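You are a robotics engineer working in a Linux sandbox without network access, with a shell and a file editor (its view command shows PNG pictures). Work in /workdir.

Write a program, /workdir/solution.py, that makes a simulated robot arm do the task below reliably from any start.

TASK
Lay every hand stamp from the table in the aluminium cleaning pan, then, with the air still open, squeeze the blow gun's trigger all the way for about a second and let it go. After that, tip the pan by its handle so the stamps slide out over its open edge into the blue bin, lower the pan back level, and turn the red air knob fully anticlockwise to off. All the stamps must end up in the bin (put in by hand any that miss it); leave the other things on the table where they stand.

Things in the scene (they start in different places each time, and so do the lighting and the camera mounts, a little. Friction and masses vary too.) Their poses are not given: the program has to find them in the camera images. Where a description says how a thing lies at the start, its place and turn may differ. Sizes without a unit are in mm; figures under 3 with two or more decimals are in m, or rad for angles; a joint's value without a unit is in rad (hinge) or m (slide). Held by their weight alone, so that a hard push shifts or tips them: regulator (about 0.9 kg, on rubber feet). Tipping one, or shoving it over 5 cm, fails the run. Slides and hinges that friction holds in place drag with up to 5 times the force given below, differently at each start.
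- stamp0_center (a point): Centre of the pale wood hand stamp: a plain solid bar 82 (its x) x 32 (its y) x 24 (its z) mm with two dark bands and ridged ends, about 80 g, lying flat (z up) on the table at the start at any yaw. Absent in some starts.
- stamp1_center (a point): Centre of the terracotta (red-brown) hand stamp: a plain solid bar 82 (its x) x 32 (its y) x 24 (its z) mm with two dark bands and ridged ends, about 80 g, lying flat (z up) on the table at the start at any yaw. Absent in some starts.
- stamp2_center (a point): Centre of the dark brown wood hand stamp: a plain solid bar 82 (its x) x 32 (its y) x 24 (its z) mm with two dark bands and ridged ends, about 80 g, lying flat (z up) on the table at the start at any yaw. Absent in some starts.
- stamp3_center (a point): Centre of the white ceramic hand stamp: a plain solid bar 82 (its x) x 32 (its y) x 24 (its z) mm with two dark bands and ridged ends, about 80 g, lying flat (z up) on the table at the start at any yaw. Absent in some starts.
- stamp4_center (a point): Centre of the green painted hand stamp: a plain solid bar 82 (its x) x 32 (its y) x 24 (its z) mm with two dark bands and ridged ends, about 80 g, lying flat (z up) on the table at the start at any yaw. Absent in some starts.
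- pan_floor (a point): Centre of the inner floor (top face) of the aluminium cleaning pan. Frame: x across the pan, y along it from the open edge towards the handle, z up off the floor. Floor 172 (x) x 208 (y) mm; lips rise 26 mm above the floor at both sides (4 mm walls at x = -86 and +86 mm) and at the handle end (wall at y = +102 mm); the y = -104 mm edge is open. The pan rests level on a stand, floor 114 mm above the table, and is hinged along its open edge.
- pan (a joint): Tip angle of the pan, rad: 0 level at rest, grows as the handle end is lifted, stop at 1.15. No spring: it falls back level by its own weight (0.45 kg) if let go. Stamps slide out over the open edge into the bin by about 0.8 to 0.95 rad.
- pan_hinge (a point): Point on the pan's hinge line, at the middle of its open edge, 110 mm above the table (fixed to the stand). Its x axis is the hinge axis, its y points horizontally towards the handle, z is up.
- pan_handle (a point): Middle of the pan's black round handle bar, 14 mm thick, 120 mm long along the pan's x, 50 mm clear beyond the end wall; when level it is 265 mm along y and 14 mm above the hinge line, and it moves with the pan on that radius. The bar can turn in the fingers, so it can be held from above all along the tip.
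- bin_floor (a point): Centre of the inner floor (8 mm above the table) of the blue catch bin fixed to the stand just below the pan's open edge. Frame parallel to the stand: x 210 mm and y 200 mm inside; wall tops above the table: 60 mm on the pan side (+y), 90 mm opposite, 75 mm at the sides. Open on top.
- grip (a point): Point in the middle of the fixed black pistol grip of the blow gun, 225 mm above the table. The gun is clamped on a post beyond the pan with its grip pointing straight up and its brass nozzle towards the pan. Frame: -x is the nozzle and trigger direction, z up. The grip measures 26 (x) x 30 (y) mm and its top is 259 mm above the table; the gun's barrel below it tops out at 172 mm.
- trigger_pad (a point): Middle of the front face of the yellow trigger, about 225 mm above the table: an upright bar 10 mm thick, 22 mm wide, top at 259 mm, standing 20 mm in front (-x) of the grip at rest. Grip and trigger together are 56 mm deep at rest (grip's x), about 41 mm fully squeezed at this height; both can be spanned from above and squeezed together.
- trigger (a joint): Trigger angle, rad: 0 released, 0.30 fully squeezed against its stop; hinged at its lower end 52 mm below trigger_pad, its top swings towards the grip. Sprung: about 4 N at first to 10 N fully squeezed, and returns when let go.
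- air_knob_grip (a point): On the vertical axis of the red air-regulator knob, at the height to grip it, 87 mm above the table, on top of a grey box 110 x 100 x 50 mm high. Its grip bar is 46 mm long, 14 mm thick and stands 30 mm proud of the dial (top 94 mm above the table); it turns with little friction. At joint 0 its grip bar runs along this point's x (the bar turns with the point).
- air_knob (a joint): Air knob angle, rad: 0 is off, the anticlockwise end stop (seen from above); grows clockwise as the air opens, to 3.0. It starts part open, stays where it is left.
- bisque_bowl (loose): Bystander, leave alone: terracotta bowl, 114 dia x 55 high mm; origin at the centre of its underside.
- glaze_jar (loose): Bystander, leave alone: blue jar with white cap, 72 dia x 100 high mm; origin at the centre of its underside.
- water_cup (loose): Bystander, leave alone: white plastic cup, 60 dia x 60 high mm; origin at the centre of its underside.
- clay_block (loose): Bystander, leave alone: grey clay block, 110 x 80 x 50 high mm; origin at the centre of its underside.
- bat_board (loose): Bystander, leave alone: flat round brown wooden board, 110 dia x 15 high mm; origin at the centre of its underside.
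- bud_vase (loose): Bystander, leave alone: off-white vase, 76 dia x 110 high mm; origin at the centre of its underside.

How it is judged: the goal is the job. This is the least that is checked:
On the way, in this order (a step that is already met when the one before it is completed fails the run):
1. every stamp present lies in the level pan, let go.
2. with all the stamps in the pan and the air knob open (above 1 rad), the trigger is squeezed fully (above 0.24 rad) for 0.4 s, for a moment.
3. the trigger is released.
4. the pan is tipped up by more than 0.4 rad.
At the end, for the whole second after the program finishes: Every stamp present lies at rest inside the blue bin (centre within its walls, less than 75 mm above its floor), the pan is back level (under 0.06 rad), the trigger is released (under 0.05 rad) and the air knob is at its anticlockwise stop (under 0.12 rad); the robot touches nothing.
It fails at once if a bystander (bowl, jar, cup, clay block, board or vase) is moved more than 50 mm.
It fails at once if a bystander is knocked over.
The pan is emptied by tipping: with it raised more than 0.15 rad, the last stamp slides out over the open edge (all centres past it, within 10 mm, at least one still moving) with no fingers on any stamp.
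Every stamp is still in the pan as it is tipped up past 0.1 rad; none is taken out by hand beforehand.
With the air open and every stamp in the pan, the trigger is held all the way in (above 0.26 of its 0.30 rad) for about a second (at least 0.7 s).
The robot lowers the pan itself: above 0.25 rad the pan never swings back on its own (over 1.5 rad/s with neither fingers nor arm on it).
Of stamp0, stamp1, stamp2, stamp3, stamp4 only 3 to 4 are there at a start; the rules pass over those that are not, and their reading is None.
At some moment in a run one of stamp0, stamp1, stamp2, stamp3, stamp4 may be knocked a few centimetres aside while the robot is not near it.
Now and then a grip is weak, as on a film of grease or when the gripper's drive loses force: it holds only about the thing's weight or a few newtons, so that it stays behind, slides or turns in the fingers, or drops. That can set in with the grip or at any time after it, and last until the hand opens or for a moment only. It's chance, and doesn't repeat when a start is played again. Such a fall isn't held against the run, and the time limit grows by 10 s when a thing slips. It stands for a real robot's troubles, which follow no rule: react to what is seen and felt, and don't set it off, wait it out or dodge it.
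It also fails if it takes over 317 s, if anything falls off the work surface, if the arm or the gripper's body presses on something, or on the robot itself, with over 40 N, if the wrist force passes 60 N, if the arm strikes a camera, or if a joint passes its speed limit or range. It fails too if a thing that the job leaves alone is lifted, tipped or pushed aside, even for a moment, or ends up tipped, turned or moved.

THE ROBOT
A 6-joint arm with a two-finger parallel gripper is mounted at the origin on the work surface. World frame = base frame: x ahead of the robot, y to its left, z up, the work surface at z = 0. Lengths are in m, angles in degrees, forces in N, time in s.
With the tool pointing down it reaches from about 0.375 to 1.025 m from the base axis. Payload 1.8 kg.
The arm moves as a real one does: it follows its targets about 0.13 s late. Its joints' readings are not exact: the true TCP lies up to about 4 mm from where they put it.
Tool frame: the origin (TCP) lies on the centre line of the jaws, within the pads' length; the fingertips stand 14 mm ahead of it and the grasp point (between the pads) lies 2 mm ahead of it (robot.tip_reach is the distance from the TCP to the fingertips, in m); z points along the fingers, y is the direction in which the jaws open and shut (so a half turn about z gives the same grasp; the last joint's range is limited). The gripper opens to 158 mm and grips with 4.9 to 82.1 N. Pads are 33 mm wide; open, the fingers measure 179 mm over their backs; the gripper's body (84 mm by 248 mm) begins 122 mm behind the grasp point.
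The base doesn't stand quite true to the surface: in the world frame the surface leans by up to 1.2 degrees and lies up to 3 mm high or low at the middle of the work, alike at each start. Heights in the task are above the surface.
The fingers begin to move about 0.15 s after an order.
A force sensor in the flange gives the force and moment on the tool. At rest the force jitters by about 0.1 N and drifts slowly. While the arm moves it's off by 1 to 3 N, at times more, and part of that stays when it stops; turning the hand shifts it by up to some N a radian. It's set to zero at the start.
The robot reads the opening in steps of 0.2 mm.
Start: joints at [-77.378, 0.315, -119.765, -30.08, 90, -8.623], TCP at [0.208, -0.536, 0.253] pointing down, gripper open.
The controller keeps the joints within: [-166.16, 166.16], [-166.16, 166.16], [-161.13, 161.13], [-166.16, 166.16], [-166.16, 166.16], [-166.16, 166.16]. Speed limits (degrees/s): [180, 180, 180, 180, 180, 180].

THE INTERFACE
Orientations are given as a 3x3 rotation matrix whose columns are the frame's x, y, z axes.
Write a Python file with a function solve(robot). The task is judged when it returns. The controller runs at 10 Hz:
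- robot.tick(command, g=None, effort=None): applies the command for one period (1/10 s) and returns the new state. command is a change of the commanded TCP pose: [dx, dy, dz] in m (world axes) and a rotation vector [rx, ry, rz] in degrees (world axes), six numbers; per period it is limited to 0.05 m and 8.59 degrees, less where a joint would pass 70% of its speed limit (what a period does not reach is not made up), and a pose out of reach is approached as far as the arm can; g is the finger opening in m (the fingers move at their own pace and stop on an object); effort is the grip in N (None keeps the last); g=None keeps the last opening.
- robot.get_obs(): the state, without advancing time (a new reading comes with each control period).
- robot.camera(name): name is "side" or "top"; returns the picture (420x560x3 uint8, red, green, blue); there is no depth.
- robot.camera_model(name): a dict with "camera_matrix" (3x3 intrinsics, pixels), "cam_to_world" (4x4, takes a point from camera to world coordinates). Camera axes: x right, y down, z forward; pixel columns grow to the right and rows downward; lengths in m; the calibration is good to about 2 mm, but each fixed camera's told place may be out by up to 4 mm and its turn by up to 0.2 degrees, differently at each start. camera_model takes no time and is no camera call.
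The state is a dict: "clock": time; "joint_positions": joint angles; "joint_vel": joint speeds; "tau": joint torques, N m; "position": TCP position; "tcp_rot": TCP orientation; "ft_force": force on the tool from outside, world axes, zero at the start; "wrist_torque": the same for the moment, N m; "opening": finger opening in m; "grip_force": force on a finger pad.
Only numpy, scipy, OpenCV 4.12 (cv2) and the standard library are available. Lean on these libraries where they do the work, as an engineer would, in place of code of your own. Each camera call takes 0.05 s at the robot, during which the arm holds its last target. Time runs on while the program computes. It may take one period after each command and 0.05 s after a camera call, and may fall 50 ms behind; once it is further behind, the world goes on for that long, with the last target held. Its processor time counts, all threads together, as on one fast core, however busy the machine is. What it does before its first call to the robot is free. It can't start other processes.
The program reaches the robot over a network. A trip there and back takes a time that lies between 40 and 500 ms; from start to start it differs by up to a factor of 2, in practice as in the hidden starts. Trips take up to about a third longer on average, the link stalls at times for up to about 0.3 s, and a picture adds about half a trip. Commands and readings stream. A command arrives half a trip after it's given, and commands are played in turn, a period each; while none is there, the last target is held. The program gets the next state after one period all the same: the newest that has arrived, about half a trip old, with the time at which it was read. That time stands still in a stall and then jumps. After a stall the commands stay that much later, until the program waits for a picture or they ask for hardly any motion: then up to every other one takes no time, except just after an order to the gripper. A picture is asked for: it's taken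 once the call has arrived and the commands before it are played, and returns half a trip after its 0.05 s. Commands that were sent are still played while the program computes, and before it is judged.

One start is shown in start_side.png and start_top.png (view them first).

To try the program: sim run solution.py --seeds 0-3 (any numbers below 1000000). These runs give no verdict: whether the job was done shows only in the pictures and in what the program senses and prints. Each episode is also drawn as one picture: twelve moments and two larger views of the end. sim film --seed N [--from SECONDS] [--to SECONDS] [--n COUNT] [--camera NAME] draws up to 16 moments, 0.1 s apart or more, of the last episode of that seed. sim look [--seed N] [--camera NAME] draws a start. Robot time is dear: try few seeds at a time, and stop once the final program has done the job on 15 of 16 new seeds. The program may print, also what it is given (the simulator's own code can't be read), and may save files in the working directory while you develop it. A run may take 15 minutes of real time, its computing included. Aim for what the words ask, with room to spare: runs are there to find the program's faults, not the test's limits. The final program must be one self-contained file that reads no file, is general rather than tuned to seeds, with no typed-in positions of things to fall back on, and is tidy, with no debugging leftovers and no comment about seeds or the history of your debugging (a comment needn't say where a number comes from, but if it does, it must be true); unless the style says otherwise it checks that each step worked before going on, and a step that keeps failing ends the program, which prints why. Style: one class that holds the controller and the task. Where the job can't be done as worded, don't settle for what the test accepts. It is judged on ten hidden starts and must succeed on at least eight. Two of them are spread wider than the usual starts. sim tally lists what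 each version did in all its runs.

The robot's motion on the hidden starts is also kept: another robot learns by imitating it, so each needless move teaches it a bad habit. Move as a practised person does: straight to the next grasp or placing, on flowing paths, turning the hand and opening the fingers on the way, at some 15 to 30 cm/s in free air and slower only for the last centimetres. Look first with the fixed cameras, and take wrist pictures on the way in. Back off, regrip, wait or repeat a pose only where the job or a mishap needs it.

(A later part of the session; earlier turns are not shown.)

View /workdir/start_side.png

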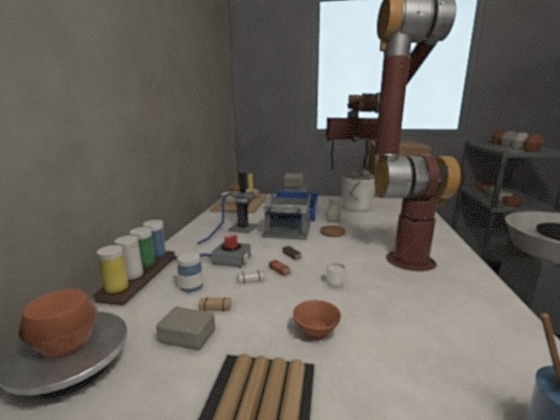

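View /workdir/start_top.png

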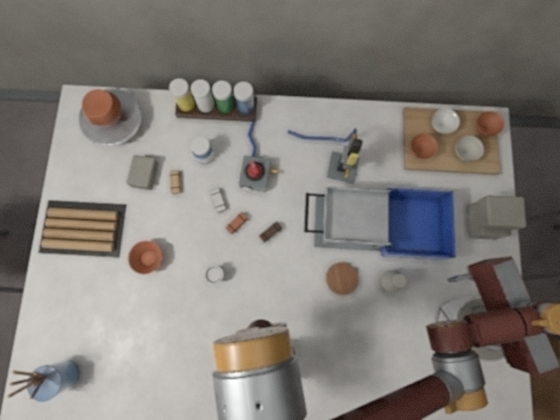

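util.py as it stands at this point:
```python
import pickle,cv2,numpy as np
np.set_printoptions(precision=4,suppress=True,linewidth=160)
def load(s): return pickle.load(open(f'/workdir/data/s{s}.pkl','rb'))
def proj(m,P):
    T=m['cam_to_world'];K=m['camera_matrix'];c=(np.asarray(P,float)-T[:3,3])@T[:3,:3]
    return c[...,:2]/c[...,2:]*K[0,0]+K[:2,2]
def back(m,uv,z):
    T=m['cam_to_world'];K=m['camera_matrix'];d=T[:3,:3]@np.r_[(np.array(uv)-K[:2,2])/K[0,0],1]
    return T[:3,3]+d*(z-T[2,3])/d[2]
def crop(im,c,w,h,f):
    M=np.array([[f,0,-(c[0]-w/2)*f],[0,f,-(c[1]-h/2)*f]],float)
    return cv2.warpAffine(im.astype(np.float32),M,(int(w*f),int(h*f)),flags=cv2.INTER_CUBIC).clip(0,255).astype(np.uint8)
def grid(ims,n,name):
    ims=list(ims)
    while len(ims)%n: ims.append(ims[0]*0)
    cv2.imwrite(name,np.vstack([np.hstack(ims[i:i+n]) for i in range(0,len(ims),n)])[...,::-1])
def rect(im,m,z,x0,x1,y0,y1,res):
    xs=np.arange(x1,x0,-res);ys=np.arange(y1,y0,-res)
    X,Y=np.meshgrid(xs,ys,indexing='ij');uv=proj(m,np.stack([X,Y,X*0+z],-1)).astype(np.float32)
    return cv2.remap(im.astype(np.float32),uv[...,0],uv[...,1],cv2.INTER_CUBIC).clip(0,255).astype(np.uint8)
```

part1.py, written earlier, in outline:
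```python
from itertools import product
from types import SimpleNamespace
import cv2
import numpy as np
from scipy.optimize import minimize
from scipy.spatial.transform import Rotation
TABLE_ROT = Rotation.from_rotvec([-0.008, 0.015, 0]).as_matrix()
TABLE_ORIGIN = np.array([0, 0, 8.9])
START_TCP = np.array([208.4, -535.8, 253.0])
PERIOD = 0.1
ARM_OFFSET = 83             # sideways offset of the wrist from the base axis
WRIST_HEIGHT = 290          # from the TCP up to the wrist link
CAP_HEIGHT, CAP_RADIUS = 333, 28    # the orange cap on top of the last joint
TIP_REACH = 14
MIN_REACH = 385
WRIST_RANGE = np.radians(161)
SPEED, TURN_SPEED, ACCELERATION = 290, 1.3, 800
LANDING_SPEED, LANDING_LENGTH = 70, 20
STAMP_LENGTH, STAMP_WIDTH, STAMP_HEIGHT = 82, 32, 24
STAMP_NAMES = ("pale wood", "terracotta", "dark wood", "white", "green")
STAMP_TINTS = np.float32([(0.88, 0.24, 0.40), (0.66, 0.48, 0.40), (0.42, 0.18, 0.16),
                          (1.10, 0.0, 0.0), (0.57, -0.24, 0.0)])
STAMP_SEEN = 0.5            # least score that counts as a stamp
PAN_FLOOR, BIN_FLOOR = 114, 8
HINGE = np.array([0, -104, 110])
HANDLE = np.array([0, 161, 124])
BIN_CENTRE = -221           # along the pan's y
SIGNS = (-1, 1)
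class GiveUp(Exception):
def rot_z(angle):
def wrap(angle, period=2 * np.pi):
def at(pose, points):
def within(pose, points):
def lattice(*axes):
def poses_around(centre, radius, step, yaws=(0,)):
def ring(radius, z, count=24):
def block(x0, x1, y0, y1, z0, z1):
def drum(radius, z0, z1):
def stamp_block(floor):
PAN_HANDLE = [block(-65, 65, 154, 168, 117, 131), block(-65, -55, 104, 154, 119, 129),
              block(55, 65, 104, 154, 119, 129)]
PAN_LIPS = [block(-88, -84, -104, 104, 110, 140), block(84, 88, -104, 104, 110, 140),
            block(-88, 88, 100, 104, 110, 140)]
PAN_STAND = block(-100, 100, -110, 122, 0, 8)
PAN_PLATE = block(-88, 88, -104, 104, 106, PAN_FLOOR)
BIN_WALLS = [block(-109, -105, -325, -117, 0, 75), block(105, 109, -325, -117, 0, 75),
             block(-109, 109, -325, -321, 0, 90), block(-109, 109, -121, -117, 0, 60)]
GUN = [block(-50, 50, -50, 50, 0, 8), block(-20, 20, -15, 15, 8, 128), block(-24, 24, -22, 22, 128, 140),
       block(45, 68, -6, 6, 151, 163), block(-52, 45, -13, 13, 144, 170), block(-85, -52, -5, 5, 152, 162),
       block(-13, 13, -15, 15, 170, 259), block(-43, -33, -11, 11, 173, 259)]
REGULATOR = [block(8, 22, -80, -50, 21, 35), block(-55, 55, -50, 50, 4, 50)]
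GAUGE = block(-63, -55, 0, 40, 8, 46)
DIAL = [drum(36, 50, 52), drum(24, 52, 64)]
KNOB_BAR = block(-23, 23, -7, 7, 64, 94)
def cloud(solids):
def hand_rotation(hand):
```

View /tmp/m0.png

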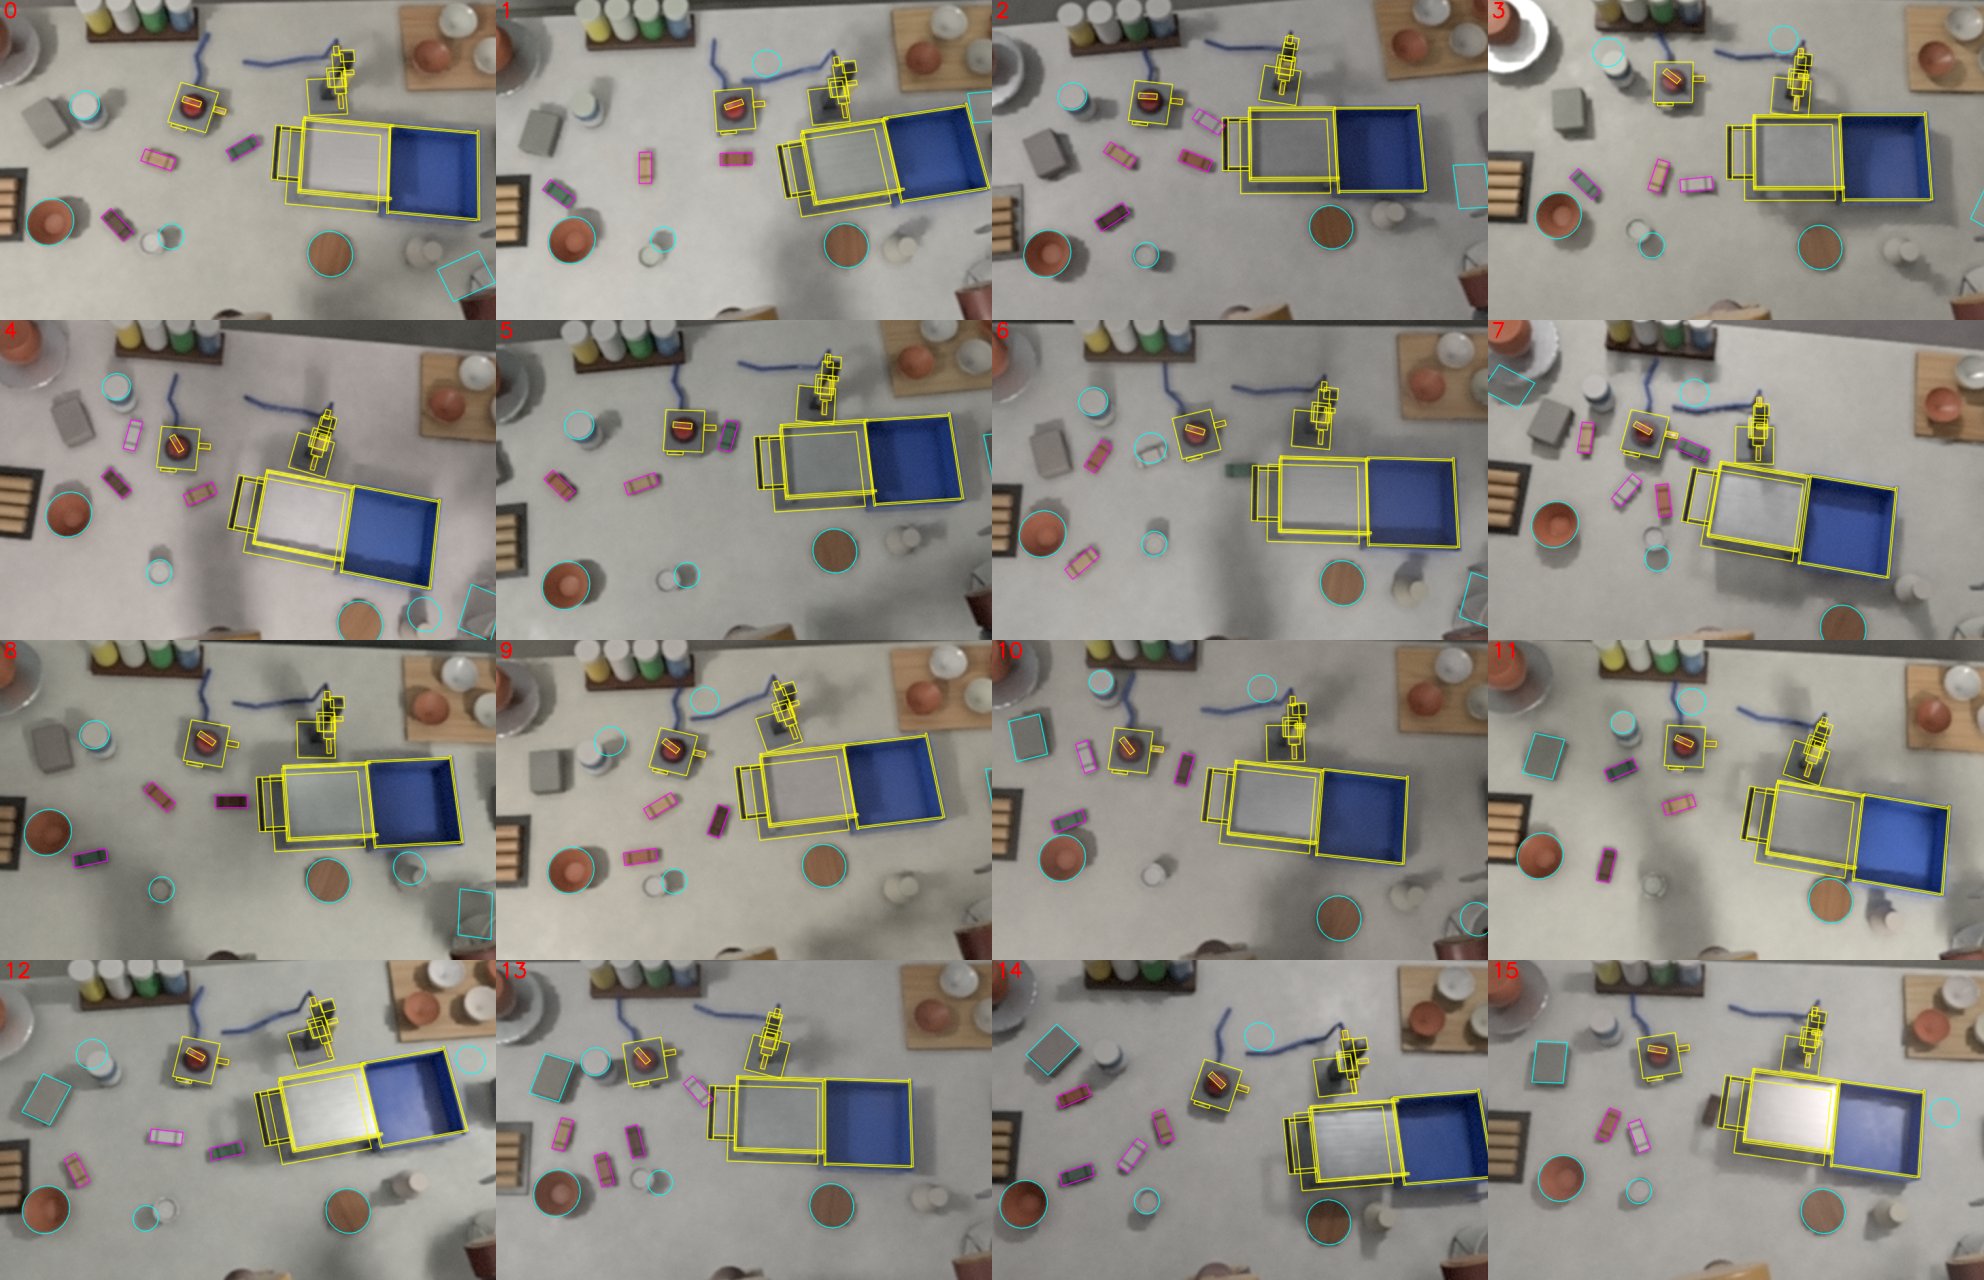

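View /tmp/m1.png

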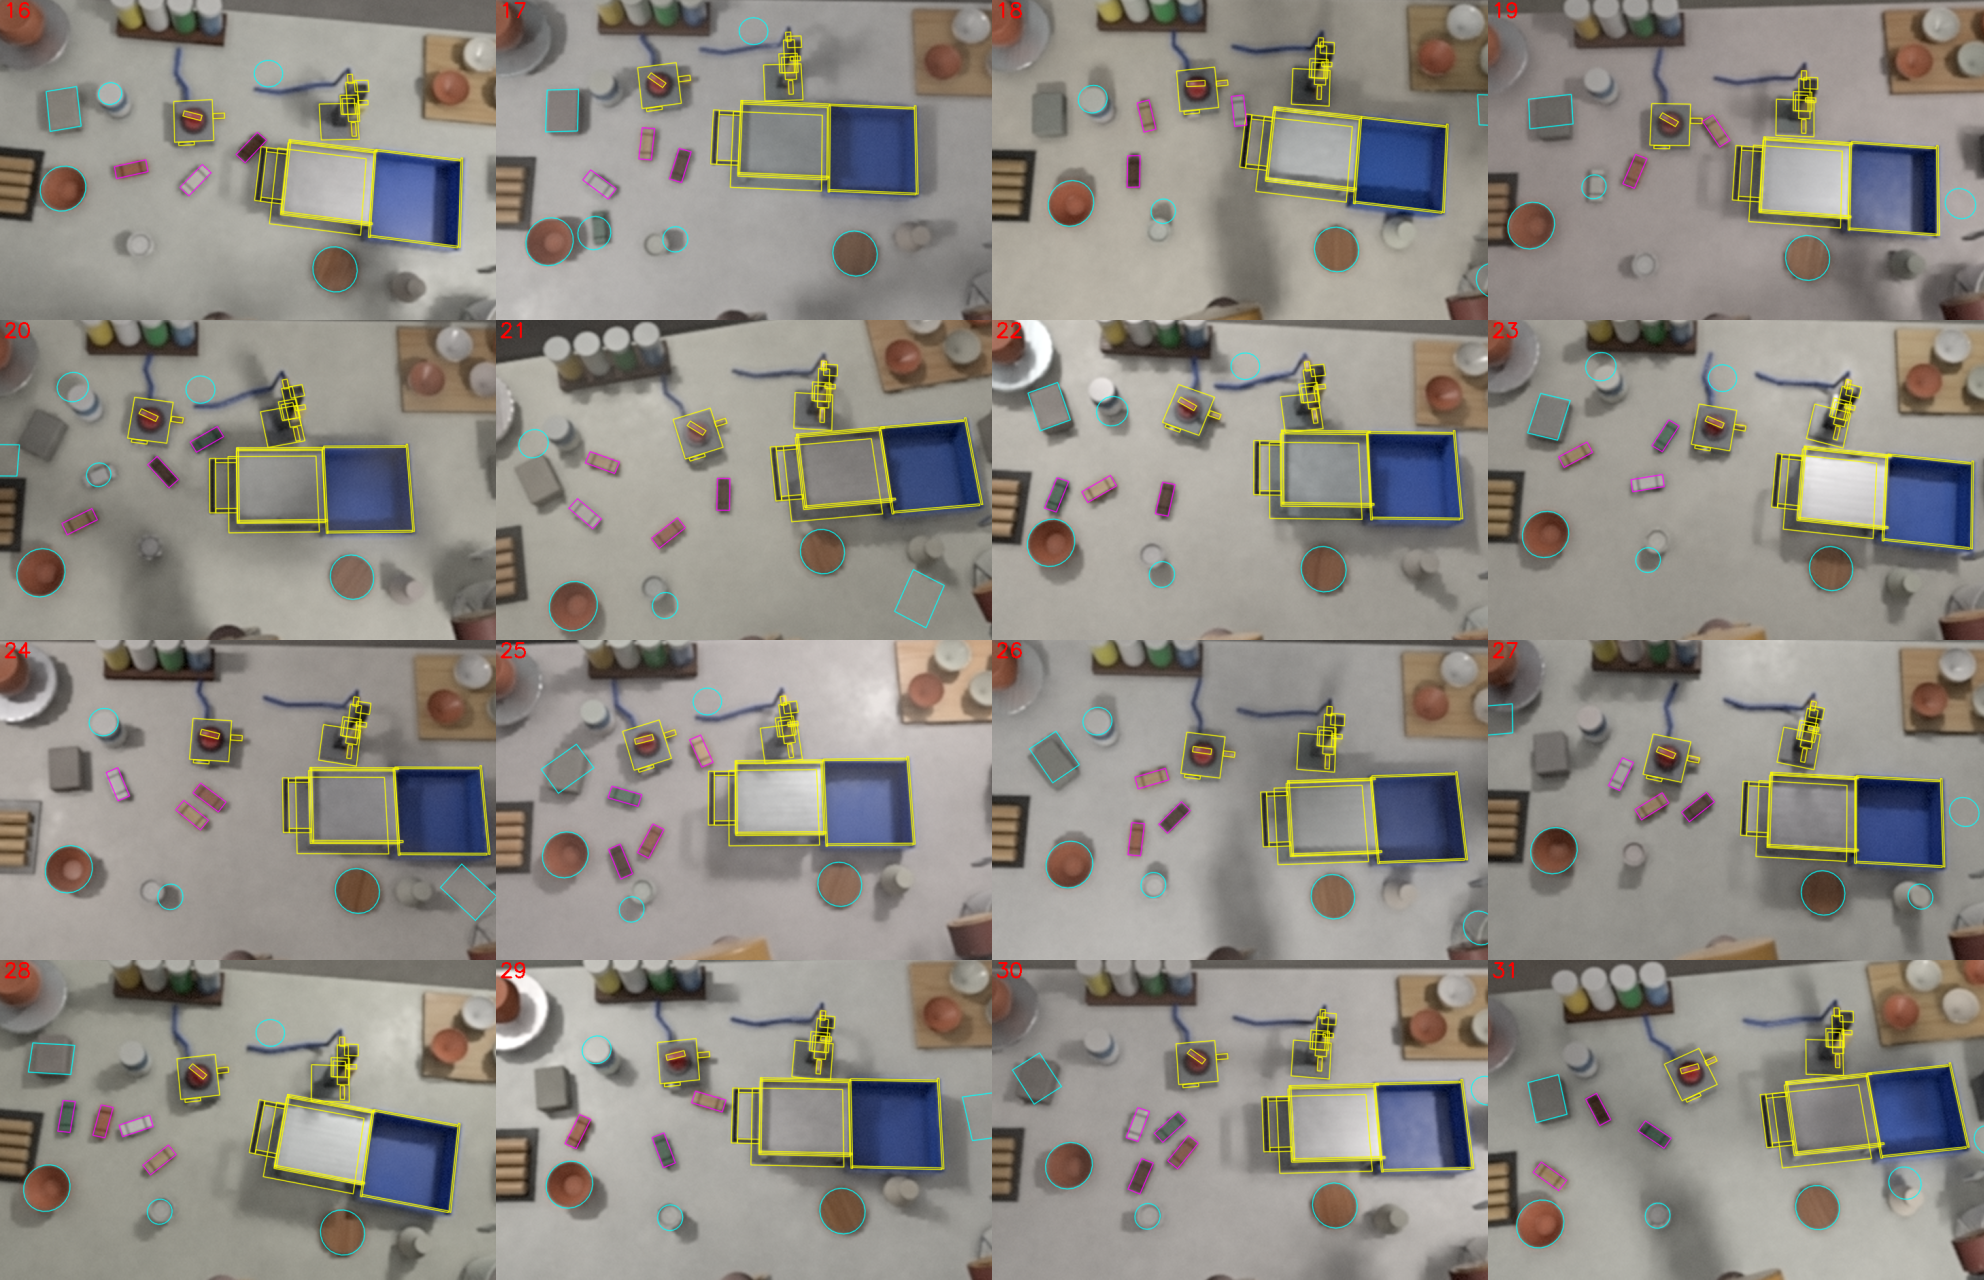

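```bash
cd /workdir; cat > t9.py <<'E'
from util import load,grid
from part1 import *
import pickle
def facing(view,poses): return np.c_[poses[:,:2],np.arctan2(view.eye[1]-poses[:,1],view.eye[0]-poses[:,0])]
def img(v,im,pose,P):
    uv=project(v,at(pose,P.reshape(-1,3))).reshape(*P.shape[:2],2).astype(np.float32);return cv2.remap(im,uv[...,0],uv[...,1],cv2.INTER_CUBIC)
n=np.arange(-60,60);PT=lambda z:lattice(n,n,[z]).reshape(120,120,3);PS=lattice(n[::-1]+45,n,[0])[:,[2,1,0]].reshape(120,120,3)
if __name__=='__main__':
  ims=[]
  for s in range(32):
    d=load(s);top=make_view(d['top'][0],d['top_m']);side=make_view(d['side'][0],d['side_m'])
    def cup(p):
        q=spots(top,p,np.vstack([ring(r,56,16) for r in (10,19,27,35)]));L=q[...,0].reshape(-1,4,16)
        return (np.minimum(L[:,1],L[:,3])-L[:,2]).clip(-.05,.15).mean(1)-L[:,:2].std((1,2))-np.abs(q[:,:32,1:]).mean((1,2))
    p,v=search(cup,lattice(np.arange(180,400,4),np.arange(120,330,4),[0]),turn=0)
    ims+=[img(top,d['top'][0],facing(top,p[None])[0],PT(60)),img(side,d['side'][0],facing(side,p[None])[0],PS)]
    def jar(p):
        r=0
        for v in (top,side):
            q=spots(v,facing(v,p),np.vstack([ring(36,z,10)[[0,1,9]] for z in (66,35)]+[ring(25,100,6)]))
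            r=r+(-q[:,:3,2]).min(1).clip(None,.3)-np.abs(q[:,3:,2]).mean(1)-np.abs(q[:,3:,2]).max(1)
        return r
    p,w=search(jar,lattice(np.arange(200,800,5),np.arange(0,600,5),[0]),turn=0)
    ims+=[img(top,d['top'][0],facing(top,p[None])[0],PT(100)),img(side,d['side'][0],facing(side,p[None])[0],PS)]
  grid(ims,16,'/tmp/a.png')
E
python3 t9.py
```

View /tmp/a.png

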